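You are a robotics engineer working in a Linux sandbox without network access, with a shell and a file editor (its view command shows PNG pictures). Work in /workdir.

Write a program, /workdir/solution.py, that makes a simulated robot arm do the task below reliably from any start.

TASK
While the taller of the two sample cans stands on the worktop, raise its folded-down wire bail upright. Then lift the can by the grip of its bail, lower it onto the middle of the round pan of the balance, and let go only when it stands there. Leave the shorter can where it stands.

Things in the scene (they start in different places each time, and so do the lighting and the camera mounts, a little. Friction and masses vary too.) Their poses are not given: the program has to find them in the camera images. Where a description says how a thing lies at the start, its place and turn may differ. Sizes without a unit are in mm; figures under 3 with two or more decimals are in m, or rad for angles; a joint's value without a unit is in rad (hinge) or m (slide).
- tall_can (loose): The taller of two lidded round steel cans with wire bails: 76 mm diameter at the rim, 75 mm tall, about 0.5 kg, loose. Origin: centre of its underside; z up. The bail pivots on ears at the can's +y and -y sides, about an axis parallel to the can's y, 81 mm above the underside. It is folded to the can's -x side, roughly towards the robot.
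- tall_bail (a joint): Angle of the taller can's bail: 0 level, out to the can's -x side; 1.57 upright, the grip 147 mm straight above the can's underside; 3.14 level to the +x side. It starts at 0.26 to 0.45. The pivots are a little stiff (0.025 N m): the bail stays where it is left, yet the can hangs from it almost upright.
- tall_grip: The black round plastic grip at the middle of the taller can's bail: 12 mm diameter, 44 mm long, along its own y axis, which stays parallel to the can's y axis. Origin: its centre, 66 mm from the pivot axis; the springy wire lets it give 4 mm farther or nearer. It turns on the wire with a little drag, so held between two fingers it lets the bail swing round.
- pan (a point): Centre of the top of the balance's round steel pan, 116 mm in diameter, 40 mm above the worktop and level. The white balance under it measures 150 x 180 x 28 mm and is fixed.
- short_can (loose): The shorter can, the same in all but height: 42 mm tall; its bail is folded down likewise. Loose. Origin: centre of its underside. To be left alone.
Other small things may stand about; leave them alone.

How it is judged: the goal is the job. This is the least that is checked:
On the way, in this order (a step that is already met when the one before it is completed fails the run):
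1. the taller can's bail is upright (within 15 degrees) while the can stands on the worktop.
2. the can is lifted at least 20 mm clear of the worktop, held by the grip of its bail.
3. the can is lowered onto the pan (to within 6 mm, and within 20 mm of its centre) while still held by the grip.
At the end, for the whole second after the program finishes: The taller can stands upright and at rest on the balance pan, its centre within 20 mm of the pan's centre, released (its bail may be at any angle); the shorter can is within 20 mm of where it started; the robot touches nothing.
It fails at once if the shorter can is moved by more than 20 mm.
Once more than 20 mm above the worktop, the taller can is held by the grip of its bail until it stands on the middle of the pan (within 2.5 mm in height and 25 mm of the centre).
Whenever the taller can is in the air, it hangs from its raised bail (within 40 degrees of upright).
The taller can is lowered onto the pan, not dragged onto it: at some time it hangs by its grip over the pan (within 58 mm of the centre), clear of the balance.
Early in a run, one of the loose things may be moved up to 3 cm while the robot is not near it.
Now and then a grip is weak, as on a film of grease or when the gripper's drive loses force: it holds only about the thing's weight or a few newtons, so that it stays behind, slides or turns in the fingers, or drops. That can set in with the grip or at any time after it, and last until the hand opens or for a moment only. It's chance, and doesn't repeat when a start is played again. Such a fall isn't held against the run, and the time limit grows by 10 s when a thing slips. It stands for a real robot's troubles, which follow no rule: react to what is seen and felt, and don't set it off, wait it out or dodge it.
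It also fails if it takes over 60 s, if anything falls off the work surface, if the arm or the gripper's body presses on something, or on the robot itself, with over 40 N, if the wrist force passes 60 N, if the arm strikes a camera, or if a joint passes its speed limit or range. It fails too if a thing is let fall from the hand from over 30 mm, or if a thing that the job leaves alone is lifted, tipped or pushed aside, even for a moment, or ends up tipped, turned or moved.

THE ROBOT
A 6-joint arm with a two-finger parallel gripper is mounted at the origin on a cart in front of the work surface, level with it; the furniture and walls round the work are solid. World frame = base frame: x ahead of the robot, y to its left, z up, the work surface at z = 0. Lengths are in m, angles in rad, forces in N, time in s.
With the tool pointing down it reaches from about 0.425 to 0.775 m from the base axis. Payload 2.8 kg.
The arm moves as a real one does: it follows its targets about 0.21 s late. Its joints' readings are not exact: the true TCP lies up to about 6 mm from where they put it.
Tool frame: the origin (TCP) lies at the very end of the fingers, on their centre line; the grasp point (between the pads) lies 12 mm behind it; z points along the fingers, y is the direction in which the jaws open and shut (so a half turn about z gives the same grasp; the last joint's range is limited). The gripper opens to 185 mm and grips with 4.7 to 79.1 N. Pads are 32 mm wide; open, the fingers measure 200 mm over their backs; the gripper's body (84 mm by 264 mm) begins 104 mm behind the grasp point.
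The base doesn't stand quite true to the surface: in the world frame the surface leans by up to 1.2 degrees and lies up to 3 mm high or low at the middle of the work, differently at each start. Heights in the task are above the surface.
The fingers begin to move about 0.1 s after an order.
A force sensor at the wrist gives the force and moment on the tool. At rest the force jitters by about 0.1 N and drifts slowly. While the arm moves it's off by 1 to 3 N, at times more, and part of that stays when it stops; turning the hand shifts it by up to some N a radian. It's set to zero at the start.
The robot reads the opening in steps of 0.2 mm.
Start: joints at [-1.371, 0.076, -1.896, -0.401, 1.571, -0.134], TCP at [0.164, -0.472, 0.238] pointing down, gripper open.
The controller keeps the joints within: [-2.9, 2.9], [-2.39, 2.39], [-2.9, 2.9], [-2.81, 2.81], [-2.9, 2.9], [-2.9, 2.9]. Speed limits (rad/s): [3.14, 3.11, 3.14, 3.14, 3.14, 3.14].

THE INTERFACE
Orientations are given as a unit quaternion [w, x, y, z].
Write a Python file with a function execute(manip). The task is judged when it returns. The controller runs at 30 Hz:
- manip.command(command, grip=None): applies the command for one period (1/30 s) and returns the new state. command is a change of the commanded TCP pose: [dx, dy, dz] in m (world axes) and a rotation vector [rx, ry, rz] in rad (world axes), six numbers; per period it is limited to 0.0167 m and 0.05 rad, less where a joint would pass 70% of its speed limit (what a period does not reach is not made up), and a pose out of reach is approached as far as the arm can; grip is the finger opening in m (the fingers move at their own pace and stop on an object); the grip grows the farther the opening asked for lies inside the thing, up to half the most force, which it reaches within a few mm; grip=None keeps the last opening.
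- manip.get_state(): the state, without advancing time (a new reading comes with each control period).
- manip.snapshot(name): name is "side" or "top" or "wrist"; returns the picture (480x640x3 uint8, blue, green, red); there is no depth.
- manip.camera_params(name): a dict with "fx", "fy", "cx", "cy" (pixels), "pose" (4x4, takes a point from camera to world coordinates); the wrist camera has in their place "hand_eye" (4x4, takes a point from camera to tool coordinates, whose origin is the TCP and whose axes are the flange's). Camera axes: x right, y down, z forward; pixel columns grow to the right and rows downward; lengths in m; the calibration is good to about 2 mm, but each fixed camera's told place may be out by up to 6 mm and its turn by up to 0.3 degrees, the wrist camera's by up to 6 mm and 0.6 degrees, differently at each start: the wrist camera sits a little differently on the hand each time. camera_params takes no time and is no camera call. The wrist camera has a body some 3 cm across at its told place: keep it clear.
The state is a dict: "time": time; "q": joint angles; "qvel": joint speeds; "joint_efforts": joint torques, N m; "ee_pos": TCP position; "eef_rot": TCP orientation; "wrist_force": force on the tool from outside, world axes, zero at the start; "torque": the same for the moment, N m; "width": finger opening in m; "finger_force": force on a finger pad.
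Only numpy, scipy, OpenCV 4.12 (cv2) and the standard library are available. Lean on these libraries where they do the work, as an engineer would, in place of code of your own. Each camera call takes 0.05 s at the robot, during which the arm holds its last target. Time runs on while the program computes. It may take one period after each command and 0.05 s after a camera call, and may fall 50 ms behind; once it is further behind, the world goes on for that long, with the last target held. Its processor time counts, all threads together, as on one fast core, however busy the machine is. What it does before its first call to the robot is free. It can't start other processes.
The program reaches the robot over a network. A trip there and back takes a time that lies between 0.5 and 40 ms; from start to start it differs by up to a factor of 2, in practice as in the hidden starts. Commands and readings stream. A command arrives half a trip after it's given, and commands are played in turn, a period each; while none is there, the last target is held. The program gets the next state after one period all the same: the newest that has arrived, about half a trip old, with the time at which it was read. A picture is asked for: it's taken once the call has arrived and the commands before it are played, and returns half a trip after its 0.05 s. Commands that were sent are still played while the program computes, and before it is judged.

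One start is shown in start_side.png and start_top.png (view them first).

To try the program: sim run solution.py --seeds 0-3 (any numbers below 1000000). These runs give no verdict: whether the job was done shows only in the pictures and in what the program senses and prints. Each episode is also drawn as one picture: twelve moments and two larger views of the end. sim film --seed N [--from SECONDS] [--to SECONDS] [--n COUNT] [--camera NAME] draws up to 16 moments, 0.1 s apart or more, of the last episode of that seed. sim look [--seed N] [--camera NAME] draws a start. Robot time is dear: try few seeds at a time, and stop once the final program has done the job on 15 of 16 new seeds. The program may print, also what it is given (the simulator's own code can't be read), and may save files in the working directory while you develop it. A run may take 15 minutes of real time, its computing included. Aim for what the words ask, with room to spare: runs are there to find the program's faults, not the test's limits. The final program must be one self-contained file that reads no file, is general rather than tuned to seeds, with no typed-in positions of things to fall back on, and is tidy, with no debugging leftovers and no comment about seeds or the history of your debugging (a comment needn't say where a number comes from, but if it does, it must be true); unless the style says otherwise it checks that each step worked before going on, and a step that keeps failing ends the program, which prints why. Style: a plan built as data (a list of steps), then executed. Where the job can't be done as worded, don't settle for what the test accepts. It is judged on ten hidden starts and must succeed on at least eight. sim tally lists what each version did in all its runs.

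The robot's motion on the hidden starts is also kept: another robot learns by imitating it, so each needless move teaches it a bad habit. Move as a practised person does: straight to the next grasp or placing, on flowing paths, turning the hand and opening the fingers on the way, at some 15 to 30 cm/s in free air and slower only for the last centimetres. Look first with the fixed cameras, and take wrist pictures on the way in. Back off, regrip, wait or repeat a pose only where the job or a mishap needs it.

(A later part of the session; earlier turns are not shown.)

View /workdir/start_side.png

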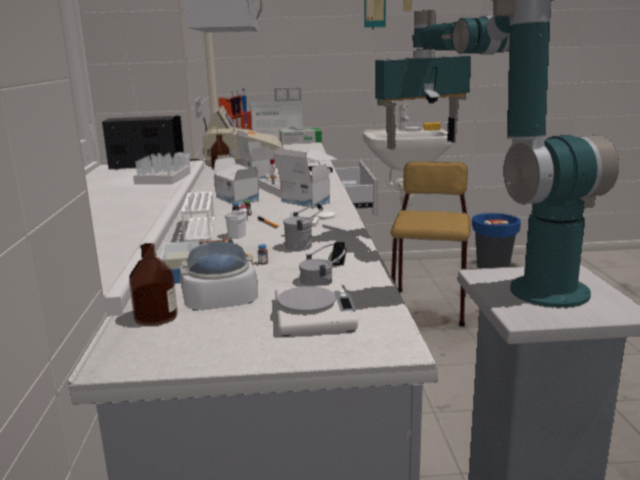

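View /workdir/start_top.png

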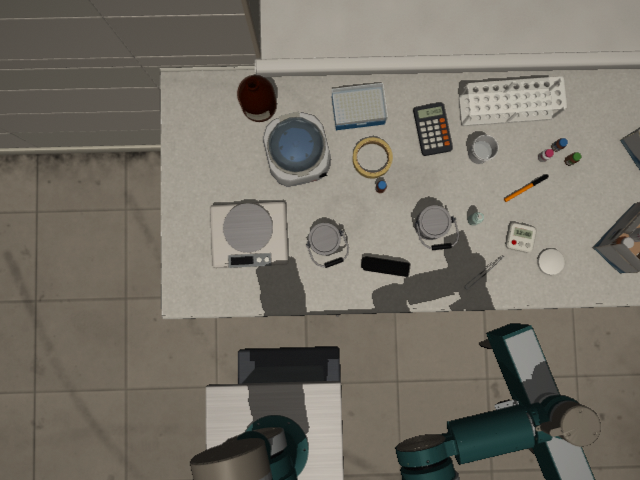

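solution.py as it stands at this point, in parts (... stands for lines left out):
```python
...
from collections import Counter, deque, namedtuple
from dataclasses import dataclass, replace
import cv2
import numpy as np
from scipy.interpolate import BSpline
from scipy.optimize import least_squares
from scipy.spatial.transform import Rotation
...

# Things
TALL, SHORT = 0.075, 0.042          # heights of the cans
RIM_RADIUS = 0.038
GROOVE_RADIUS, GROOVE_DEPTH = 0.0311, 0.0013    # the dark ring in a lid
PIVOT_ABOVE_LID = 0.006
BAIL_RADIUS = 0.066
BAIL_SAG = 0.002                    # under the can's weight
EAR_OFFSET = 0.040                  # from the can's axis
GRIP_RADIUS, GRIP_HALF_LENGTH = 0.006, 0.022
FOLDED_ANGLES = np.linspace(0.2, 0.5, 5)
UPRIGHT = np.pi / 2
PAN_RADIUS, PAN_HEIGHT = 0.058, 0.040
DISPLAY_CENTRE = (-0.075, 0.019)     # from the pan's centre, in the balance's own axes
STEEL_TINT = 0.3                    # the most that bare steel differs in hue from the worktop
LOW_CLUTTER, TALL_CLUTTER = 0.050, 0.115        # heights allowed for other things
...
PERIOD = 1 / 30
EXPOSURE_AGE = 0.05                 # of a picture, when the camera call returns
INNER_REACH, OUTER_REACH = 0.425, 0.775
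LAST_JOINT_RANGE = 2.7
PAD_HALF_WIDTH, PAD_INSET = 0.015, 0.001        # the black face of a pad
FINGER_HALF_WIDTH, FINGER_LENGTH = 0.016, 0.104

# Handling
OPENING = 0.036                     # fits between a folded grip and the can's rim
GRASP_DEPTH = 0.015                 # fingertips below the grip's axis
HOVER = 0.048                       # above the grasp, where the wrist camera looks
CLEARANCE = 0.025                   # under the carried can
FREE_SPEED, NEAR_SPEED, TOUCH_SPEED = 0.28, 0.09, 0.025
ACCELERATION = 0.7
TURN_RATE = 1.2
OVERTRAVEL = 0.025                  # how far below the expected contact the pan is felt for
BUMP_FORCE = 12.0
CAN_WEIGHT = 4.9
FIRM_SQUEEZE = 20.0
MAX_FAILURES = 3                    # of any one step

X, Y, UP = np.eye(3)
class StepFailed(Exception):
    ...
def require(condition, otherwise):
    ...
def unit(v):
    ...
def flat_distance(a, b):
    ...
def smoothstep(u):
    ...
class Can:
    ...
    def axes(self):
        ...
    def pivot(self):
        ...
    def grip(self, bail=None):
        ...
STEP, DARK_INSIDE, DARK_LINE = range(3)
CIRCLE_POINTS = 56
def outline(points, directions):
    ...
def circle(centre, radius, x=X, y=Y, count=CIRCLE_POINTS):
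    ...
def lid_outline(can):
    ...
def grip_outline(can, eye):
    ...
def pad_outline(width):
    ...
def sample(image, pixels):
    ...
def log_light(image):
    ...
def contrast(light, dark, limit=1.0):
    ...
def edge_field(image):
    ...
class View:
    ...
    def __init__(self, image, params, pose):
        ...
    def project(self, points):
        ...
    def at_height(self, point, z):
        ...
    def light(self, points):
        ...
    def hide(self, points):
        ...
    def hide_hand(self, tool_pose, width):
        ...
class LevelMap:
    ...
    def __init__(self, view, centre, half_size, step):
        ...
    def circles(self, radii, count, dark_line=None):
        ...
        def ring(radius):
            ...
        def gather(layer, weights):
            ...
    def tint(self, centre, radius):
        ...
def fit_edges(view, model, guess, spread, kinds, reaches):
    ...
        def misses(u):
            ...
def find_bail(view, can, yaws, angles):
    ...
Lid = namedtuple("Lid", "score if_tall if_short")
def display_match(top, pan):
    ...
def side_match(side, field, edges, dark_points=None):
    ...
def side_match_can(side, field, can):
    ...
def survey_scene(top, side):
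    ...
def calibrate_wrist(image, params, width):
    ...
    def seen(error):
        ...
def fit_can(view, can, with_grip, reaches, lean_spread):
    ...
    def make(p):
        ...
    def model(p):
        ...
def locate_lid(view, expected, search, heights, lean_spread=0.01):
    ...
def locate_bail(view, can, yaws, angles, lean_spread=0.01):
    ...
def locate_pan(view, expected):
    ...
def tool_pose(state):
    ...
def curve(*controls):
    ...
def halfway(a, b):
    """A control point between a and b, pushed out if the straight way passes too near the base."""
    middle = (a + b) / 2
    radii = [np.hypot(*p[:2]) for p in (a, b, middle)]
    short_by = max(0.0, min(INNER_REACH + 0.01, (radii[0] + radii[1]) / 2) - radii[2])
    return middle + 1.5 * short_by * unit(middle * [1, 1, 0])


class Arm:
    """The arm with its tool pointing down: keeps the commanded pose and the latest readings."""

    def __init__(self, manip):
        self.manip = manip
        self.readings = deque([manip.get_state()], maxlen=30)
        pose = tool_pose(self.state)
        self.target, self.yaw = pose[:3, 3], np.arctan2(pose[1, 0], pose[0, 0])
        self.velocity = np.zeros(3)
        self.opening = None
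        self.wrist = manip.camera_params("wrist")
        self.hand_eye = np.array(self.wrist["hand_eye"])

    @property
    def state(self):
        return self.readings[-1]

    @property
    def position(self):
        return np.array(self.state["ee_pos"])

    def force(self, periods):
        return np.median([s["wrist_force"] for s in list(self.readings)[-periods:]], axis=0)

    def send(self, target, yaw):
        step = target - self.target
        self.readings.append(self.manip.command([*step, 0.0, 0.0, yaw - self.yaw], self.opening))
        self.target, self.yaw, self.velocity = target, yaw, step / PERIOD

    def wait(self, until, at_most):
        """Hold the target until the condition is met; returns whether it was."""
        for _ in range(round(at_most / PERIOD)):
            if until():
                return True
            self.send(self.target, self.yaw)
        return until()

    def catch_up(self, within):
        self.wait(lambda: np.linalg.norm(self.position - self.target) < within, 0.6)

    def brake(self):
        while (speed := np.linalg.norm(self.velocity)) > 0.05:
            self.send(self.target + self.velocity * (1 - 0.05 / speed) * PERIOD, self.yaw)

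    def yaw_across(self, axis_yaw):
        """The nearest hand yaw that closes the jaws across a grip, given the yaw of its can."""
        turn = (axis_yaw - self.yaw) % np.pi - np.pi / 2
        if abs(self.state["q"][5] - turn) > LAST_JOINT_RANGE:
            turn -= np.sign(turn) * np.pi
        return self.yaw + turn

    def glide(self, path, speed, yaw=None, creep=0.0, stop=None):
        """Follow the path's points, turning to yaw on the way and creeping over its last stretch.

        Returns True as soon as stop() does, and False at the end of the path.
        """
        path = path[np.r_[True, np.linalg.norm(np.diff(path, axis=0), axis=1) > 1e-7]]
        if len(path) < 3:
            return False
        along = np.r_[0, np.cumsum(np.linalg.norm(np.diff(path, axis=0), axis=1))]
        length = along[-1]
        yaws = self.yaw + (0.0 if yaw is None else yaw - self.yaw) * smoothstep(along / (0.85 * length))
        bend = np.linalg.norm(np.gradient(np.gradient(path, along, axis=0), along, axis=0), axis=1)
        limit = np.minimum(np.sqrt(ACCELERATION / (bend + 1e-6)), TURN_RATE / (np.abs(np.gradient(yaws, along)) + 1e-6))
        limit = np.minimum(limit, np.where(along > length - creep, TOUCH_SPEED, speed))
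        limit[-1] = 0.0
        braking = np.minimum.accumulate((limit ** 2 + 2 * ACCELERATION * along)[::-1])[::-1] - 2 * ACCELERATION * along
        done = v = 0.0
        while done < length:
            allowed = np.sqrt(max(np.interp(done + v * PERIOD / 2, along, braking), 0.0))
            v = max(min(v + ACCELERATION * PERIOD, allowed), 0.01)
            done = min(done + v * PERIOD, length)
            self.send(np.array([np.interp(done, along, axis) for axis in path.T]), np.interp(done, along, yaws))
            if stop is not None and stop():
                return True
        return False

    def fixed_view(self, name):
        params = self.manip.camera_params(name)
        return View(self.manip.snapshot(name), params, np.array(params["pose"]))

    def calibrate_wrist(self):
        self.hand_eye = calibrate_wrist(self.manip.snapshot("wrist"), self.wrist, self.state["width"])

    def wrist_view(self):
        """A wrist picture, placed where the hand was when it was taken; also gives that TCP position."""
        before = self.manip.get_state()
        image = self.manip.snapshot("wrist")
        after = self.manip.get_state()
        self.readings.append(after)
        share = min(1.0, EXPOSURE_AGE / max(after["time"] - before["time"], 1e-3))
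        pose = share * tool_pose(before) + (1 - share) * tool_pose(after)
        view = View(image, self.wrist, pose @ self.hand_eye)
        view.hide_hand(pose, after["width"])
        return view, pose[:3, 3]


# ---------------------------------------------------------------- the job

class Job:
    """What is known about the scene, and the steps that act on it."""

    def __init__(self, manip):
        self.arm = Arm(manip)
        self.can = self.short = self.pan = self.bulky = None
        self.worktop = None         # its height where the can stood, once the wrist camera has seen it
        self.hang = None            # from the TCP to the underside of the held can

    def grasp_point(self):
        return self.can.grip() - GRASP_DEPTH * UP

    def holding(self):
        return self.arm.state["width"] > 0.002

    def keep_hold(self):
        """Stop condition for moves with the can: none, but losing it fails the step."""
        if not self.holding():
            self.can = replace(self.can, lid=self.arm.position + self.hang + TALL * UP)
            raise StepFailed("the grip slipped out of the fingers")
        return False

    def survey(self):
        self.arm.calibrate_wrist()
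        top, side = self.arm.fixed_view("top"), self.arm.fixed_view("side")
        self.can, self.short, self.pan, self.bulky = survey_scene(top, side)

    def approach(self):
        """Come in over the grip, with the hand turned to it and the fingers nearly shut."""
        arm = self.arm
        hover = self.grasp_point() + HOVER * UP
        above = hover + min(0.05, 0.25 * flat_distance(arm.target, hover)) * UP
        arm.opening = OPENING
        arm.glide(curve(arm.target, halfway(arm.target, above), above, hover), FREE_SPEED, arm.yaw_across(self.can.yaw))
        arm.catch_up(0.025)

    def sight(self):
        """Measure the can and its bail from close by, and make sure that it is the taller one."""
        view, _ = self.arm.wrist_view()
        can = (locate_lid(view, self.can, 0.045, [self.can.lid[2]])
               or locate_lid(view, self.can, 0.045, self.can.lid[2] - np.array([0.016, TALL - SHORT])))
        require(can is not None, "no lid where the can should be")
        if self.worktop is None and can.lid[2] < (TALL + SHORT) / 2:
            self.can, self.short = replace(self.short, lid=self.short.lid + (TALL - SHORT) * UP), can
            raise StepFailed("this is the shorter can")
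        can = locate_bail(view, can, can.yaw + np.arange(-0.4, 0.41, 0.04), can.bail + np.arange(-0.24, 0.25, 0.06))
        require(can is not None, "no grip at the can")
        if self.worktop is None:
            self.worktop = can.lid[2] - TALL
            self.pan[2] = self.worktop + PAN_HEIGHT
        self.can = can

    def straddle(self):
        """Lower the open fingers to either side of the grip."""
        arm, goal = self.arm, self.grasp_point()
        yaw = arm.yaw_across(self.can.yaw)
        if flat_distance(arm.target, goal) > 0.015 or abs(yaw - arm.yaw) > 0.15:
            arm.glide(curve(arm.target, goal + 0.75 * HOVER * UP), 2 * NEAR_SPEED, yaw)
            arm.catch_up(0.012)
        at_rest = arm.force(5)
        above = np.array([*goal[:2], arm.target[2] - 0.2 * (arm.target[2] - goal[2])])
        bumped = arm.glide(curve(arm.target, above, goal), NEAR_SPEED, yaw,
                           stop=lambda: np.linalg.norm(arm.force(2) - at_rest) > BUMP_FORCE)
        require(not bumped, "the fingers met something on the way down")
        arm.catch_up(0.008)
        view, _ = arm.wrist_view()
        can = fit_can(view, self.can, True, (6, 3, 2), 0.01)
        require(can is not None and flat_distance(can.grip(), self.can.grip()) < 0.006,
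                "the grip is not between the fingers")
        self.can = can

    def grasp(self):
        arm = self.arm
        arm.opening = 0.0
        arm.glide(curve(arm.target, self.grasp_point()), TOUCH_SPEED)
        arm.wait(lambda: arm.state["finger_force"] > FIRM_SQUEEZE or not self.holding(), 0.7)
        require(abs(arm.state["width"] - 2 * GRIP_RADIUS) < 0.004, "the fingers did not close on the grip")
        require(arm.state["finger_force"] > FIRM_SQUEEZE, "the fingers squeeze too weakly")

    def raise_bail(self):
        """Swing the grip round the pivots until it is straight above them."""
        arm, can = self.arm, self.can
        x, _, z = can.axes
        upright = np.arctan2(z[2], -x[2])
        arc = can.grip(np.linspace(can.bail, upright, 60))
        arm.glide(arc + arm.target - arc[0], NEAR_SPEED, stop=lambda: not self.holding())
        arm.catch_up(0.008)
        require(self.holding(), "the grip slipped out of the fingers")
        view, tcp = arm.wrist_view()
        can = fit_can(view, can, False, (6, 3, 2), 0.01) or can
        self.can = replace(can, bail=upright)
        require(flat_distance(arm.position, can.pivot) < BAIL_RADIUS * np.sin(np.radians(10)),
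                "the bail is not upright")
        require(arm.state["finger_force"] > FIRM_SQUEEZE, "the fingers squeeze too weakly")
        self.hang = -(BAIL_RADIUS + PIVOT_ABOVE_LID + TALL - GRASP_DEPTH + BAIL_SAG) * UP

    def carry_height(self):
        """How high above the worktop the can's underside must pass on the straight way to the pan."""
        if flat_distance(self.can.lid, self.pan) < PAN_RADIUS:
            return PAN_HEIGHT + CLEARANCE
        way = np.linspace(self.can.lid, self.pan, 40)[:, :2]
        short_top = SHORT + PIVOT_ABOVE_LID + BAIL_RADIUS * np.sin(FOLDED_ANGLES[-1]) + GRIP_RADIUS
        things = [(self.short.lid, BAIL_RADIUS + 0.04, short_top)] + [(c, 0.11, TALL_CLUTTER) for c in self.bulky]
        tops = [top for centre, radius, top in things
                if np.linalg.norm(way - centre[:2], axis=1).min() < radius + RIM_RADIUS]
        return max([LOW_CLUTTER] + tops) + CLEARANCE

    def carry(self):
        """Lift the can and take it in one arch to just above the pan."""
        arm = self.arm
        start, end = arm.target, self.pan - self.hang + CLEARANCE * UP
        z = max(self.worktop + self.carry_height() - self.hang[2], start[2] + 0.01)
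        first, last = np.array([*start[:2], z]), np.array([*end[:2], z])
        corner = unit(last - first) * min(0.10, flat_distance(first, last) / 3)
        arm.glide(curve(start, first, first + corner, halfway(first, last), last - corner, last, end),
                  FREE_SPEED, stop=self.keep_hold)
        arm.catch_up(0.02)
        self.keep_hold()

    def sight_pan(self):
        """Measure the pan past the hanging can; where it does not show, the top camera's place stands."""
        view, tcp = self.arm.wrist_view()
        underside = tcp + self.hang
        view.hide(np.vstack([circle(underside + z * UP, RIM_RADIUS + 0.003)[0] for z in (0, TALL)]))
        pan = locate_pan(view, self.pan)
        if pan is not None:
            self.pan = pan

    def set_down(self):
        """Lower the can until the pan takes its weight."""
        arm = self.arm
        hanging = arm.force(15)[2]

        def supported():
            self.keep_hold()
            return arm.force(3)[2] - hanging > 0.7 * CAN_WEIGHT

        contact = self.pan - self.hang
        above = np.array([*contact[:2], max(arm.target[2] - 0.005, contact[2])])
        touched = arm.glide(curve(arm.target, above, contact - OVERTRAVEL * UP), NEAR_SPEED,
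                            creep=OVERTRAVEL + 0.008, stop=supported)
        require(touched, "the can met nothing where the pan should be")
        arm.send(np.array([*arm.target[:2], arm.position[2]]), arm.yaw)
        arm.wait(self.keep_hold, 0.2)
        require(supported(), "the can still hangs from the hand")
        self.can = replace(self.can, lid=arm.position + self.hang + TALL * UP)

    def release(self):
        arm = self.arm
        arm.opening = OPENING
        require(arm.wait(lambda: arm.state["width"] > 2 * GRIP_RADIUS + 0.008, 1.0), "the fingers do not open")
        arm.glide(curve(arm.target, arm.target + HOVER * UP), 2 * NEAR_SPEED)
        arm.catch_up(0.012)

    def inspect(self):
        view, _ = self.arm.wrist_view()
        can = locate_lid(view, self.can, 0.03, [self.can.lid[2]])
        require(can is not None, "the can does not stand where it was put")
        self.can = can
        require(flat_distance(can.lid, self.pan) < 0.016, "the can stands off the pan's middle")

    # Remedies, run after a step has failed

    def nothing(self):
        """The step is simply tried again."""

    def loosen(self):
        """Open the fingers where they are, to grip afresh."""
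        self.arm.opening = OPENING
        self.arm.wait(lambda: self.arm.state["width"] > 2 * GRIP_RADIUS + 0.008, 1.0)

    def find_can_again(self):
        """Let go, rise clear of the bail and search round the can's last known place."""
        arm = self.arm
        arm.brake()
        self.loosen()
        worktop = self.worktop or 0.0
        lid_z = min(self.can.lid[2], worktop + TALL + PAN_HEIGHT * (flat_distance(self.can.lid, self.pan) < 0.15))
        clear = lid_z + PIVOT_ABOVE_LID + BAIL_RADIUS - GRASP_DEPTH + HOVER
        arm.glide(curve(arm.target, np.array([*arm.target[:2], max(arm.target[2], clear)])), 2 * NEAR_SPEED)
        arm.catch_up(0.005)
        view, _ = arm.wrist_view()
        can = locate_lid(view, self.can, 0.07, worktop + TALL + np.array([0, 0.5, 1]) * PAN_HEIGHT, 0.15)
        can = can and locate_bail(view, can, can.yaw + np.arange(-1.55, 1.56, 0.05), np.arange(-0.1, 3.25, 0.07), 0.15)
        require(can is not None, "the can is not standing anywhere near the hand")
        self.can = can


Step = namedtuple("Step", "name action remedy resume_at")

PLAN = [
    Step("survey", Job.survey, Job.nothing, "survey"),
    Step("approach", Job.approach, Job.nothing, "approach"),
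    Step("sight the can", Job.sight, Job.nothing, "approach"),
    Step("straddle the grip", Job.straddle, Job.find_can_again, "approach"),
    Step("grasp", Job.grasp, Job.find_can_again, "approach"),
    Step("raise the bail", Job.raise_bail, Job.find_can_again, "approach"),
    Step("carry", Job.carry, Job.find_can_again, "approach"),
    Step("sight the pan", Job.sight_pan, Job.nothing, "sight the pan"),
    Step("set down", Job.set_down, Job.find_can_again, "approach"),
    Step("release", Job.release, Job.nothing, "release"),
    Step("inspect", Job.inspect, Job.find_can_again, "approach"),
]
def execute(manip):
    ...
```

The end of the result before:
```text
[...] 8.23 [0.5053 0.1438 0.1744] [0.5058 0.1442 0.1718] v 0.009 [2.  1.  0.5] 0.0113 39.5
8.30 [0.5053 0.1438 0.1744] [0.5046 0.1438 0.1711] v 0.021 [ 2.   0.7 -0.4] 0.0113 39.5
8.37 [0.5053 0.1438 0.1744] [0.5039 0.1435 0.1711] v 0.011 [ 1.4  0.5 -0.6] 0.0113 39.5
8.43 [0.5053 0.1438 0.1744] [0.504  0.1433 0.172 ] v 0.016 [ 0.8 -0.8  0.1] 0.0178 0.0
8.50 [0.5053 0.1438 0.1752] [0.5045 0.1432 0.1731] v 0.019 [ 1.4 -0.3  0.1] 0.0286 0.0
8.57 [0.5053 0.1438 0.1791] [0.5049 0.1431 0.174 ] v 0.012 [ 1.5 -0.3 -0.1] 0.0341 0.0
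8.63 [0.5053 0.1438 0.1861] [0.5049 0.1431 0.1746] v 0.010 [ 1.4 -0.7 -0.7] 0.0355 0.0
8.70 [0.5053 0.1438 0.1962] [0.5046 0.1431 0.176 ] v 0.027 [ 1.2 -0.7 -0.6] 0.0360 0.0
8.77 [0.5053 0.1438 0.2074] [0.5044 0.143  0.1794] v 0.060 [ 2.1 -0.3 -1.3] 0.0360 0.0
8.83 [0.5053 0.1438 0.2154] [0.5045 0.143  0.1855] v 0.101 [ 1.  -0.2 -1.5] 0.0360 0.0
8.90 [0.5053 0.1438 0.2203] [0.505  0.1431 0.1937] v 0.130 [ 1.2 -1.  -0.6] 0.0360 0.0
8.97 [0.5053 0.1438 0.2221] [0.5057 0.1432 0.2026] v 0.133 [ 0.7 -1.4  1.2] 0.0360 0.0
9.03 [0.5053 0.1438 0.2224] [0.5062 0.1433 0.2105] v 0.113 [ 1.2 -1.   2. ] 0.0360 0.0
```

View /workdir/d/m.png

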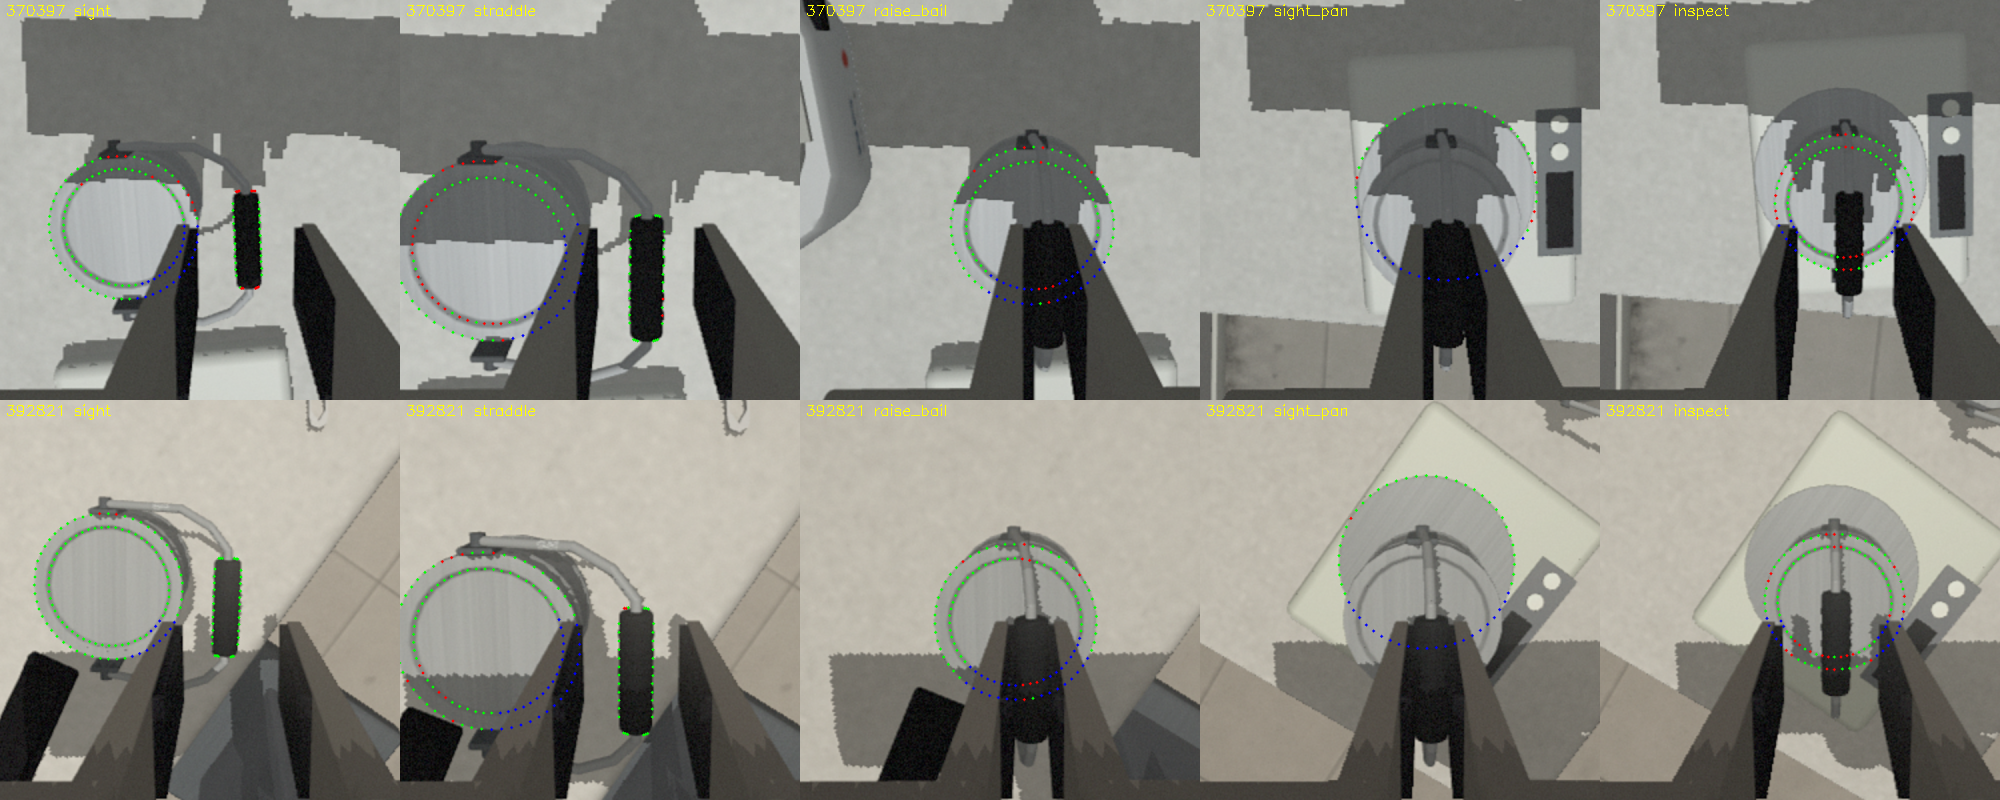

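```bash
cd /workdir; python3 - <<'E'
s=open('solution.py').read()
def rep(a,b):
    global s
    assert s.count(a)==1,(a,s.count(a)); s=s.replace(a,b)
rep("BAIL_SAG = 0.002                    # under the can's weight","BAIL_GIVE = 0.004                   # all of it is taken up by the can's weight")
rep("BAIL_SAG) * UP","BAIL_GIVE) * UP")
rep("creep=0.0, stop=None):","creep=0.0, stop=None, enter=0.0, leave=0.0):")
rep("        Returns True as soon as stop()","        enter and leave are the speeds at its ends. Returns True as soon as stop()")
rep("limit[-1] = 0.0","limit[-1] = leave")
rep("done = v = 0.0","done, v = 0.0, enter")
rep('''FREE_SPEED, arm.yaw_across(self.can.yaw))
        arm.catch_up(0.025)''','''FREE_SPEED,
                  arm.yaw_across(self.can.yaw), leave=NEAR_SPEED)
        arm.catch_up(0.04)''')
a=s.index('    def sight(self)');b=s.index('    def straddle')
s=s[:a]+'''    def sight(self):
        """Measure the can and its bail from close by."""
        view, _ = self.arm.wrist_view()
        can = (locate_lid(view, self.can, 0.045, [self.can.lid[2]])
               or locate_lid(view, self.can, 0.045, self.can.lid[2] - np.array([0.5, 1]) * (TALL - SHORT)))
        require(can is not None, "no lid where the can should be")
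        can = locate_bail(view, can, can.yaw + np.arange(-0.4, 0.41, 0.04), can.bail + np.arange(-0.24, 0.25, 0.06))
        require(can is not None, "no grip at the can")
        self.can = can

    def check_height(self):
        """The first close look must show the taller can; it also gives the worktop's height."""
        if self.worktop is None:
            require(self.can.lid[2] > SHORT + 0.4 * (TALL - SHORT), "this is the shorter can")
            self.worktop = self.can.lid[2] - TALL
            self.pan[2] = self.worktop + PAN_HEIGHT

'''+s[b:]
rep('''NEAR_SPEED, yaw,
                           stop''','''NEAR_SPEED, yaw, enter=NEAR_SPEED,
                           stop''')
rep('''        arm.catch_up(0.008)
        view, _ = arm.wrist_view()
        can = fit_can(view, self.can, True''','''        arm.catch_up(0.012)
        view, _ = arm.wrist_view()
        can = fit_can(view, self.can, True''')
a=s.index('    def grasp(self)');b=s.index('    def raise_bail')
s=s[:a]+'''    def grasp(self):
        arm = self.arm
        if flat_distance(arm.target, self.grasp_point()) > 0.003:
            arm.glide(curve(arm.target, self.grasp_point()), NEAR_SPEED)
        arm.opening = 0.0
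        arm.wait(lambda: arm.state["finger_force"] > FIRM_SQUEEZE or not self.holding(), 0.6)
        require(abs(arm.state["width"] - 2 * GRIP_RADIUS) < 0.004, "the fingers did not close on the grip")

    def check_squeeze(self):
        require(self.arm.state["finger_force"] > FIRM_SQUEEZE, "the fingers squeeze too weakly")

'''+s[b:]
rep('''        arm.catch_up(0.008)
        require(self.holding(), "the grip slipped out of the fingers")
        view, tcp = arm.wrist_view()
''','''        arm.catch_up(0.012)
        view, _ = arm.wrist_view()
        require(self.holding(), "the grip slipped out of the fingers")
''')
rep('''        require(arm.state["finger_force"] > FIRM_SQUEEZE, "the fingers squeeze too weakly")
        self.hang''','''        self.hang''')
rep('''FREE_SPEED, stop=self.keep_hold)
        arm.catch_up(0.02)''','''FREE_SPEED, stop=self.keep_hold, leave=NEAR_SPEED / 2)
        arm.catch_up(0.025)''')
rep('''creep=OVERTRAVEL + 0.008, stop=supported)''','''creep=OVERTRAVEL + 0.008, stop=supported, enter=NEAR_SPEED / 2)''')
rep("arm.position[2]]), arm.yaw)\n        arm.wait(self.keep_hold, 0.2)","arm.position[2] - BAIL_GIVE / 2]), arm.yaw)\n        arm.wait(self.keep_hold, 0.1)")
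rep('''        can = locate_lid(view, self.can, 0.03, [self.can.lid[2]])
''','''        can = locate_lid(view, self.can, 0.03, self.can.lid[2] + np.array([0.0, 0.008]))
''')
rep('''    def loosen(self):''','''    def swap_cans(self):
        self.can, self.short = replace(self.short, lid=self.short.lid + (TALL - SHORT) * UP), self.can

    def loosen(self):''')
rep('''    Step("sight the can", Job.sight, Job.nothing, "approach"),
''','''    Step("sight the can", Job.sight, Job.find_can_again, "approach"),
    Step("check its height", Job.check_height, Job.swap_cans, "approach"),
''')
rep('''    Step("carry",''','''    Step("check the squeeze", Job.check_squeeze, Job.loosen, "grasp"),
    Step("carry",''')
open('solution.py','w').write(s)
E
python3 mkdev.py; sim run dev.py --seeds 2-9 | cut -c1-215 | grep -v -e check_ -e approach -e 'drawn'
```

```text
seed 2: ran (10.23 s, 0.2 s of it while the program computed)
  peaks (forces smoothed over 0.04 s; joint_speed as a share of its limit): {'wrist_N': 8.36, 'joint_speed': 0.32}
  printed:
     0.00 survey         lid [ 0.4777 -0.4248  0.075 ] yaw 0.000 bail 0.500 lean [0. 0.] pan [0.4346 0.0172 0.04  ] tcp [ 0.1637 -0.4719  0.2377] F [0. 0. 0.] w 0.1846 ff 0
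     1.83 sight          lid [ 0.4906 -0.4118  0.0618] yaw 0.069 bail 0.414 lean [ 0.01 -0.  ] pan [0.4346 0.0172 0.04  ] tcp [ 0.4147 -0.4294  0.1702] F [ 0.1  0.2 -0.2] w 0.0360 ff 0
     1.92 straddle       lid [ 0.4905 -0.4115  0.0621] yaw 0.070 bail 0.419 lean [-0.01 -0.01] pan [0.4346 0.0172 0.0268] tcp [ 0.4299 -0.4164  0.0845] F [-0.7  0.1 -1. ] w 0.0360 ff 0
     2.90 grasp          lid [ 0.4905 -0.4115  0.0621] yaw 0.070 bail 0.419 lean [-0.01 -0.01] pan [0.4346 0.0172 0.0268] tcp [ 0.4305 -0.4169  0.0807] F [-0.2 -0.4  0.3] w 0.0113 ff 40
     3.23 raise_bail     lid [ 0.4909 -0.4115  0.0649] yaw 0.070 bail 1.584 lean [-0.05 -0.01] pan [0.4346 0.0172 0.0268] tcp [ 0.4845 -0.4132  0.1202] F [-0.9  0.2 -0. ] w 0.0113 ff 40
     4.32 carry          lid [ 0.4909 -0.4115  0.0649] yaw 0.070 bail 1.584 lean [-0.05 -0.01] pan [0.4346 0.0172 0.0268] tcp [0.4367 0.0107 0.2073] F [ 0.5  0.7 -5.9] w 0.0113 ff 40
     6.88 sight_pan      lid [ 0.4909 -0.4115  0.0649] yaw 0.070 bail 1.584 lean [-0.05 -0.01] pan [0.4245 0.0148 0.0382] tcp [0.4353 0.0139 0.1986] F [ 0.5  0.3 -6. ] w 0.0113 ff 40
     6.97 set_down       lid [0.426  0.0146 0.1067] yaw 0.070 bail 1.584 lean [-0.05 -0.01] pan [0.4245 0.0148 0.0382] tcp [0.426  0.0146 0.1677] F [ 0.1  0.5 -0.2] w 0.0113 ff 40
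     8.00 release        lid [0.426  0.0146 0.1067] yaw 0.070 bail 1.584 lean [-0.05 -0.01] pan [0.4245 0.0148 0.0382] tcp [0.4257 0.0143 0.2068] F [-0.1 -0.5  1. ] w 0.0360 ff 0
     8.83 inspect        lid [0.4261 0.0159 0.1129] yaw 0.070 bail 1.584 lean [-0.05 -0.01] pan [0.4245 0.0148 0.0382] tcp [0.4258 0.0143 0.2122] F [-0.3 -0.5  1. ] w 0.0360 ff 0
    Done: the taller can stands on the pan.
    rec 350947
seed 3: ran (9.32 s, 0.37 s of it while the program computed)
  peaks (forces smoothed over 0.04 s; joint_speed as a share of its limit): {'wrist_N': 2.77, 'joint_speed': 0.25}
  printed:
     0.00 survey         lid [ 0.3793 -0.3186  0.075 ] yaw 0.400 bail 0.275 lean [0. 0.] pan [0.4165 0.1319 0.04  ] tcp [ 0.1638 -0.4719  0.2377] F [0. 0. 0.] w 0.1846 ff 0
     1.77 sight          lid [ 0.3786 -0.3151  0.0646] yaw 0.361 bail 0.347 lean [ 0.01 -0.01] pan [0.4165 0.1319 0.04  ] tcp [ 0.3175 -0.3489  0.1549] F [ 1.  -0.7  0.4] w 0.0360 ff 0
     1.86 straddle       lid [ 0.3786 -0.3151  0.0646] yaw 0.361 bail 0.347 lean [ 0.01 -0.01] pan [0.4165 0.1319 0.0296] tcp [ 0.3212 -0.3381  0.0836] F [ 0.5  0.1 -1.2] w 0.0360 ff 0
    'straddle the grip' failed: the grip is not between the fingers
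     2.74 find_can_again lid [ 0.3996 -0.3229  0.0641] yaw 0.267 bail -0.125 lean [ 0.01 -0.01] pan [0.4165 0.1319 0.0296] tcp [ 0.3202 -0.3367  0.1671] F [0.  0.2 0.2] w 0.0360 ff 0
     4.45 sight          lid [ 0.3989 -0.3227  0.0654] yaw 0.237 bail -0.119 lean [ 0.   -0.01] pan [0.4165 0.1319 0.0296] tcp [ 0.3336 -0.3428  0.1175] F [-0.3  0.5  0.1] w 0.0360 ff 0
     4.53 straddle       lid [ 0.3989 -0.3227  0.0654] yaw 0.237 bail -0.119 lean [ 0.   -0.01] pan [0.4165 0.1319 0.0296] tcp [ 0.3357 -0.3404  0.0533] F [-0.1 -0.6 -0.4] w 0.0360 ff 0
    'straddle the grip' failed: the grip is not between the fingers
     5.32 find_can_again lid [ 0.3994 -0.3228  0.0636] yaw 0.267 bail -0.088 lean [ 0.01 -0.01] pan [0.4165 0.1319 0.0296] tcp [ 0.3348 -0.3378  0.1671] F [-0.  -0.2  0.2] w 0.0360 ff 0
     7.13 sight          lid [ 0.399  -0.3229  0.0657] yaw 0.247 bail -0.102 lean [ 0.   -0.01] pan [0.4165 0.1319 0.0296] tcp [ 0.3376 -0.3416  0.1175] F [ 1.1  0.1 -1.6] w 0.0360 ff 0
     7.22 straddle       lid [ 0.399  -0.3229  0.0657] yaw 0.247 bail -0.102 lean [ 0.   -0.01] pan [0.4165 0.1319 0.0296] tcp [ 0.3366 -0.3402  0.0548] F [-0.3 -0.1 -0.2] w 0.0360 ff 0
    'straddle the grip' failed: the grip is not between the fingers
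    Giving up: 'straddle the grip' keeps failing: the grip is not between the fingers
    rec 343065
seed 4: ran (10.19 s, 0.42 s of it while the program computed)
  peaks (forces smoothed over 0.04 s; joint_speed as a share of its limit): {'wrist_N': 6.4, 'joint_speed': 0.24}
  printed:
     0.00 survey         lid [ 0.4744 -0.2946  0.075 ] yaw 0.200 bail 0.425 lean [0. 0.] pan [0.4545 0.015  0.04  ] tcp [ 0.1637 -0.4719  0.2377] F [0. 0. 0.] w 0.1846 ff 0
     2.10 sight          lid [ 0.4823 -0.2985  0.0705] yaw 0.133 bail 0.345 lean [0.   0.02] pan [0.4545 0.015  0.04  ] tcp [ 0.4105 -0.3128  0.1641] F [0.6 0.5 1. ] w 0.0360 ff 0
     2.24 straddle       lid [ 0.4827 -0.2983  0.0714] yaw 0.129 bail 0.346 lean [-0.    0.02] pan [0.4545 0.015  0.0355] tcp [ 0.421  -0.3072  0.0907] F [-0.1  1.1 -0.6] w 0.0360 ff 0
     3.10 grasp          lid [ 0.4827 -0.2983  0.0714] yaw 0.129 bail 0.346 lean [-0.    0.02] pan [0.4545 0.015  0.0355] tcp [ 0.4216 -0.3074  0.0868] F [0.2 0.6 0.2] w 0.0113 ff 40
     3.43 raise_bail     lid [ 0.4846 -0.2988  0.0716] yaw 0.129 bail 1.554 lean [-0.    0.02] pan [0.4545 0.015  0.0355] tcp [ 0.4783 -0.3004  0.1288] F [-0.4  0.7 -0.7] w 0.0113 ff 40
     4.60 carry          lid [ 0.4846 -0.2988  0.0716] yaw 0.129 bail 1.554 lean [-0.    0.02] pan [0.4545 0.015  0.0355] tcp [0.4569 0.0071 0.2191] F [-0.1  1.2 -4.7] w 0.0113 ff 40
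     6.73 sight_pan      lid [ 0.4846 -0.2988  0.0716] yaw 0.129 bail 1.554 lean [-0.    0.02] pan [0.4593 0.0117 0.0364] tcp [0.4553 0.0114 0.2083] F [-0.   1.3 -5.2] w 0.0113 ff 40
     6.83 set_down       lid [0.4594 0.0116 0.1066] yaw 0.129 bail 1.554 lean [-0.    0.02] pan [0.4593 0.0117 0.0364] tcp [0.4594 0.0116 0.1676] F [ 0.7  1.5 -0.5] w 0.0113 ff 40
     7.90 release        lid [0.4594 0.0116 0.1066] yaw 0.129 bail 1.554 lean [-0.    0.02] pan [0.4593 0.0117 0.0364] tcp [0.4601 0.0112 0.2068] F [0.1 0.7 0.5] w 0.0360 ff 0
     8.73 inspect        lid [0.4585 0.0126 0.1098] yaw 0.129 bail 1.554 lean [-0.    0.01] pan [0.4593 0.0117 0.0364] tcp [0.4601 0.0112 0.213 ] F [0.1 0.7 0.5] w 0.0360 ff 0
    Done: the taller can stands on the pan.
    rec 388260
seed 5: ran (10.17 s, 0.2 s of it while the program computed)
  peaks (forces smoothed over 0.04 s; joint_speed as a share of its limit): {'wrist_N': 8.13, 'joint_speed': 0.38}
  printed:
     0.00 survey         lid [ 0.403  -0.3993  0.075 ] yaw -0.040 bail 0.425 lean [0. 0.] pan [0.5031 0.0353 0.04  ] tcp [ 0.1637 -0.4719  0.2377] F [0. 0. 0.] w 0.1846 ff 0
     1.61 sight          lid [ 0.4037 -0.4033  0.0623] yaw -0.087 bail 0.418 lean [0.01 0.01] pan [0.5031 0.0353 0.04  ] tcp [ 0.34   -0.4014  0.1607] F [ 1.9  0.6 -0.7] w 0.0360 ff 0
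     1.70 straddle       lid [ 0.4042 -0.4031  0.0623] yaw -0.092 bail 0.415 lean [0.01 0.  ] pan [0.5031 0.0353 0.0273] tcp [ 0.3437 -0.3991  0.0856] F [ 1.  -0.2 -0.2] w 0.0360 ff 0
     2.62 grasp          lid [ 0.4042 -0.4031  0.0623] yaw -0.092 bail 0.415 lean [0.01 0.  ] pan [0.5031 0.0353 0.0273] tcp [ 0.3442 -0.3992  0.0821] F [ 1.1 -0.1  0.1] w 0.0113 ff 40
     2.96 raise_bail     lid [ 0.4046 -0.403   0.0634] yaw -0.092 bail 1.569 lean [0.01 0.  ] pan [0.5031 0.0353 0.0273] tcp [ 0.3985 -0.4048  0.121 ] F [ 0.7  1.3 -0.2] w 0.0113 ff 40
     4.06 carry          lid [ 0.4046 -0.403   0.0634] yaw -0.092 bail 1.569 lean [0.01 0.  ] pan [0.5031 0.0353 0.0273] tcp [0.5021 0.0291 0.2085] F [ 2.4  1.8 -5.6] w 0.0113 ff 40
     6.69 sight_pan      lid [ 0.4046 -0.403   0.0634] yaw -0.092 bail 1.569 lean [0.01 0.  ] pan [0.4983 0.0332 0.0421] tcp [0.5018 0.0327 0.199 ] F [ 1.1  1.4 -6.3] w 0.0113 ff 40
     6.78 set_down       lid [0.4994 0.0332 0.1084] yaw -0.092 bail 1.569 lean [0.01 0.  ] pan [0.4983 0.0332 0.0421] tcp [0.4994 0.0332 0.1694] F [ 0.8  1.1 -0.6] w 0.0113 ff 40
     7.85 release        lid [0.4994 0.0332 0.1084] yaw -0.092 bail 1.569 lean [0.01 0.  ] pan [0.4983 0.0332 0.0421] tcp [0.4991 0.0326 0.2077] F [1.6 0.5 0.4] w 0.0360 ff 0
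     8.68 inspect        lid [0.4982 0.0358 0.1092] yaw -0.092 bail 1.569 lean [0. 0.] pan [0.4983 0.0332 0.0421] tcp [0.4992 0.0326 0.2139] F [1.6 0.1 0.4] w 0.0360 ff 0
    Done: the taller can stands on the pan.
    rec 346828
seed 6: ran (13.2 s, 0.38 s of it while the program computed)
  peaks (forces smoothed over 0.04 s; joint_speed as a share of its limit): {'wrist_N': 7.94, 'joint_speed': 0.29}
  printed:
     0.00 survey         lid [ 0.4958 -0.0458  0.075 ] yaw 0.000 bail 0.500 lean [0. 0.] pan [0.5855 0.1179 0.04  ] tcp [ 0.1637 -0.4719  0.2377] F [0. 0. 0.] w 0.1846 ff 0
     2.77 sight          lid [ 0.4986 -0.041   0.0707] yaw 0.026 bail 0.350 lean [0.   0.03] pan [0.5855 0.1179 0.04  ] tcp [ 0.4368 -0.055   0.1648] F [ 1.3  0.7 -0.3] w 0.0360 ff 0
     2.92 straddle       lid [ 0.4986 -0.041   0.0707] yaw 0.026 bail 0.350 lean [0.   0.03] pan [0.5855 0.1179 0.0357] tcp [ 0.4377 -0.0435  0.0913] F [ 0.6 -0.9 -0.3] w 0.0360 ff 0
    'straddle the grip' failed: the grip is not between the fingers
     3.84 find_can_again lid [ 0.5223 -0.0435  0.0714] yaw 0.013 bail -0.022 lean [-0.02  0.02] pan [0.5855 0.1179 0.0357] tcp [ 0.4367 -0.043   0.1735] F [ 1.  -0.4  0.2] w 0.0360 ff 0
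     5.54 sight          lid [ 0.522  -0.0435  0.0709] yaw 0.014 bail -0.013 lean [-0.02  0.02] pan [0.5855 0.1179 0.0357] tcp [ 0.4548 -0.045   0.1311] F [ 1.3 -0.7  1.9] w 0.0360 ff 0
     5.64 straddle       lid [ 0.5218 -0.0435  0.0732] yaw 0.008 bail -0.036 lean [-0.03  0.03] pan [0.5855 0.1179 0.0357] tcp [ 0.4582 -0.0451  0.069 ] F [ 0.6 -0.1 -0.2] w 0.0360 ff 0
     6.43 grasp          lid [ 0.5218 -0.0435  0.0732] yaw 0.008 bail -0.036 lean [-0.03  0.03] pan [0.5855 0.1179 0.0357] tcp [ 0.4569 -0.0447  0.0643] F [ 0.8 -0.4  0. ] w 0.0113 ff 40
     6.77 raise_bail     lid [ 0.5224 -0.0422  0.0715] yaw 0.008 bail 1.538 lean [-0.02  0.03] pan [0.5855 0.1179 0.0357] tcp [ 0.516  -0.0426  0.1289] F [ 0.  -1.7 -0.6] w 0.0113 ff 40
     8.19 carry          lid [ 0.5224 -0.0422  0.0715] yaw 0.008 bail 1.538 lean [-0.02  0.03] pan [0.5855 0.1179 0.0357] tcp [0.5784 0.0995 0.2058] F [ 1.2  0.8 -5.9] w 0.0113 ff 40
     9.62 sight_pan      lid [ 0.5224 -0.0422  0.0715] yaw 0.008 bail 1.538 lean [-0.02  0.03] pan [0.5785 0.1193 0.0398] tcp [0.5809 0.1088 0.2017] F [ 1.2  0.8 -5.9] w 0.0113 ff 40
     9.72 set_down       lid [0.5795 0.1188 0.1056] yaw 0.008 bail 1.538 lean [-0.02  0.03] pan [0.5785 0.1193 0.0398] tcp [0.5795 0.1188 0.1666] F [ 0.8 -0.5 -0.1] w 0.0113 ff 40
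    10.95 release        lid [0.5795 0.1188 0.1056] yaw 0.008 bail 1.538 lean [-0.02  0.03] pan [0.5785 0.1193 0.0398] tcp [0.5793 0.1188 0.2055] F [ 1.6 -0.6  1. ] w 0.0360 ff 0
    11.78 inspect        lid [0.5774 0.1194 0.1091] yaw 0.008 bail 1.538 lean [-0.02  0.03] pan [0.5785 0.1193 0.0398] tcp [0.5793 0.1188 0.2119] F [ 1.2 -0.7  1.2] w 0.0360 ff 0
    Done: the taller can stands on the pan.
    rec 374402
seed 7: ran (10.26 s, 0.18 s of it while the program computed)
  peaks (forces smoothed over 0.04 s; joint_speed as a share of its limit): {'wrist_N': 8.1, 'joint_speed': 0.2}
  printed:
     0.00 survey         lid [ 0.4738 -0.448   0.075 ] yaw 0.240 bail 0.350 lean [0. 0.] pan [0.5011 0.1037 0.04  ] tcp [ 0.1637 -0.4719  0.2377] F [0. 0. 0.] w 0.1846 ff 0
     1.80 sight          lid [ 0.4688 -0.452   0.0662] yaw 0.165 bail 0.366 lean [-0.02  0.  ] pan [0.5011 0.1037 0.04  ] tcp [ 0.4075 -0.4649  0.1588] F [ 1.5 -2.   1.3] w 0.0360 ff 0
     1.89 straddle       lid [ 0.4688 -0.4522  0.0681] yaw 0.187 bail 0.363 lean [-0.02  0.02] pan [0.5011 0.1037 0.0312] tcp [ 0.4085 -0.4611  0.0859] F [ 0.1 -0.4 -0. ] w 0.0360 ff 0
     2.75 grasp          lid [ 0.4688 -0.4522  0.0681] yaw 0.187 bail 0.363 lean [-0.02  0.02] pan [0.5011 0.1037 0.0312] tcp [ 0.4084 -0.4619  0.0827] F [ 0.2 -0.3  0. ] w 0.0113 ff 39
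     3.08 raise_bail     lid [ 0.4695 -0.4511  0.0635] yaw 0.187 bail 1.543 lean [0.01 0.02] pan [0.5011 0.1037 0.0312] tcp [ 0.4634 -0.4515  0.1238] F [-0.6 -2.4 -0.2] w 0.0113 ff 39
     4.22 carry          lid [ 0.4695 -0.4511  0.0635] yaw 0.187 bail 1.543 lean [0.01 0.02] pan [0.5011 0.1037 0.0312] tcp [0.5018 0.0966 0.2135] F [ 0.6  0.5 -6. ] w 0.0113 ff 39
     7.22 sight_pan      lid [ 0.4695 -0.4511  0.0635] yaw 0.187 bail 1.543 lean [0.01 0.02] pan [0.4977 0.1036 0.0368] tcp [0.5009 0.1005 0.2029] F [ 0.6  0.7 -6.7] w 0.0113 ff 39
     7.32 set_down       lid [0.4991 0.1032 0.1151] yaw 0.187 bail 1.543 lean [0.01 0.02] pan [0.4977 0.1036 0.0368] tcp [0.4991 0.1032 0.1761] F [ 0.2  0.5 -0.1] w 0.0113 ff 39
     8.02 release        lid [0.4991 0.1032 0.1151] yaw 0.187 bail 1.543 lean [0.01 0.02] pan [0.4977 0.1036 0.0368] tcp [0.4989 0.1032 0.2151] F [ 0.  -0.1  0.7] w 0.0360 ff 0
     8.85 inspect        lid [0.4988 0.1032 0.1127] yaw 0.188 bail 1.543 lean [0.01 0.01] pan [0.4977 0.1036 0.0368] tcp [0.499  0.1032 0.2213] F [ 0.  -0.1  0.8] w 0.0360 ff 0
    Done: the taller can stands on the pan.
    rec 357951
seed 8: ran (10.21 s, 0.17 s of it while the program computed)
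  peaks (forces smoothed over 0.04 s; joint_speed as a share of its limit): {'wrist_N': 6.66, 'joint_speed': 0.22}
  printed:
     0.00 survey         lid [ 0.464  -0.1022  0.075 ] yaw 0.400 bail 0.425 lean [0. 0.] pan [0.4789 0.0995 0.04  ] tcp [ 0.1637 -0.4719  0.2377] F [0. 0. 0.] w 0.1846 ff 0
     2.38 sight          lid [ 0.4812 -0.0939  0.066 ] yaw 0.421 bail 0.274 lean [0.01 0.02] pan [0.4789 0.0995 0.04  ] tcp [ 0.4066 -0.134   0.161 ] F [ 1.5  0.9 -0.6] w 0.0360 ff 0
     2.48 straddle       lid [ 0.4813 -0.0936  0.0672] yaw 0.408 bail 0.258 lean [0.02 0.02] pan [0.4789 0.0995 0.031 ] tcp [ 0.4236 -0.1207  0.0814] F [ 0.1  0.1 -0.4] w 0.0360 ff 0
     3.63 grasp          lid [ 0.4813 -0.0936  0.0672] yaw 0.408 bail 0.258 lean [0.02 0.02] pan [0.4789 0.0995 0.031 ] tcp [ 0.4241 -0.1209  0.0771] F [ 0.6 -0.1  0. ] w 0.0113 ff 39
     3.97 raise_bail     lid [ 0.4831 -0.0931  0.0697] yaw 0.408 bail 1.563 lean [0.02 0.07] pan [0.4789 0.0995 0.031 ] tcp [ 0.4782 -0.0984  0.1249] F [-0.7  0.6 -0.6] w 0.0113 ff 39
     5.20 carry          lid [ 0.4831 -0.0931  0.0697] yaw 0.408 bail 1.563 lean [0.02 0.07] pan [0.4789 0.0995 0.031 ] tcp [0.4776 0.0801 0.1997] F [ 0.2  1.6 -4.9] w 0.0113 ff 39
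     6.70 sight_pan      lid [ 0.4831 -0.0931  0.0697] yaw 0.408 bail 1.563 lean [0.02 0.07] pan [0.4818 0.0995 0.0353] tcp [0.4791 0.0907 0.198 ] F [ 0.2  1.1 -5.2] w 0.0113 ff 39
     6.80 set_down       lid [0.4821 0.0991 0.1017] yaw 0.408 bail 1.563 lean [0.02 0.07] pan [0.4818 0.0995 0.0353] tcp [0.4821 0.0991 0.1627] F [ 0.2  0.3 -0.5] w 0.0113 ff 39
     7.97 release        lid [0.4821 0.0991 0.1017] yaw 0.408 bail 1.563 lean [0.02 0.07] pan [0.4818 0.0995 0.0353] tcp [0.4825 0.0991 0.2016] F [0.4 0.7 0.4] w 0.0360 ff 0
     8.80 inspect        lid [0.4807 0.1017 0.1071] yaw 0.408 bail 1.563 lean [0.01 0.02] pan [0.4818 0.0995 0.0353] tcp [0.4826 0.0991 0.2078] F [0.5 0.5 0.4] w 0.0360 ff 0
    Done: the taller can stands on the pan.
    rec 355017
seed 9: ran (9.99 s, 0.23 s of it while the program computed)
  peaks (forces smoothed over 0.04 s; joint_speed as a share of its limit): {'wrist_N': 7.46, 'joint_speed': 0.25}
  printed:
     0.00 survey         lid [ 0.4818 -0.2436  0.075 ] yaw 0.320 bail 0.500 lean [0. 0.] pan [0.4647 0.023  0.04  ] tcp [ 0.1637 -0.4719  0.2377] F [0. 0. 0.] w 0.1846 ff 0
     2.14 sight          lid [ 0.4951 -0.2392  0.0677] yaw 0.275 bail 0.377 lean [-0.02  0.02] pan [0.4647 0.023  0.04  ] tcp [ 0.4228 -0.2676  0.1662] F [1.2 1.7 0.1] w 0.0360 ff 0
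     2.23 straddle       lid [ 0.4946 -0.2389  0.0703] yaw 0.280 bail 0.386 lean [-0.03  0.03] pan [0.4647 0.023  0.0327] tcp [ 0.4366 -0.2557  0.0905] F [-0.1 -0.  -0.4] w 0.0360 ff 0
     3.15 grasp          lid [ 0.4946 -0.2389  0.0703] yaw 0.280 bail 0.386 lean [-0.03  0.03] pan [0.4647 0.023  0.0327] tcp [ 0.437  -0.2558  0.0861] F [-0.2 -0.3 -0.2] w 0.0113 ff 40
     3.48 raise_bail     lid [ 0.4959 -0.2377  0.0688] yaw 0.280 bail 1.538 lean [-0.03  0.03] pan [0.4647 0.023  0.0327] tcp [ 0.4891 -0.2404  0.1251] F [-0.3  0.8 -0.2] w 0.0113 ff 40
     4.57 carry          lid [ 0.4959 -0.2377  0.0688] yaw 0.280 bail 1.538 lean [-0.03  0.03] pan [0.4647 0.023  0.0327] tcp [0.466  0.0173 0.2141] F [ 0.6  1.8 -6.3] w 0.0113 ff 40
     6.57 sight_pan      lid [ 0.4959 -0.2377  0.0688] yaw 0.280 bail 1.538 lean [-0.03  0.03] pan [0.4529 0.0187 0.0348] tcp [0.4646 0.0203 0.2052] F [-0.   1.8 -6.3] w 0.0113 ff 40
     6.65 set_down       lid [0.4541 0.0185 0.1043] yaw 0.280 bail 1.538 lean [-0.03  0.03] pan [0.4529 0.0187 0.0348] tcp [0.4541 0.0185 0.1653] F [ 0.   0.5 -0.3] w 0.0113 ff 40
     7.75 release        lid [0.4541 0.0185 0.1043] yaw 0.280 bail 1.538 lean [-0.03  0.03] pan [0.4529 0.0187 0.0348] tcp [0.454  0.0183 0.2048] F [-0.5 -0.5  1.1] w 0.0360 ff 0
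     8.58 inspect        lid [0.4526 0.0188 0.1062] yaw 0.280 bail 1.538 lean [-0.03  0.02] pan [0.4529 0.0187 0.0348] tcp [0.454  0.0183 0.2105] F [-0.3 -0.3  0.7] w 0.0360 ff 0
    Done: the taller can stands on the pan.
    rec 362998
8 run
```

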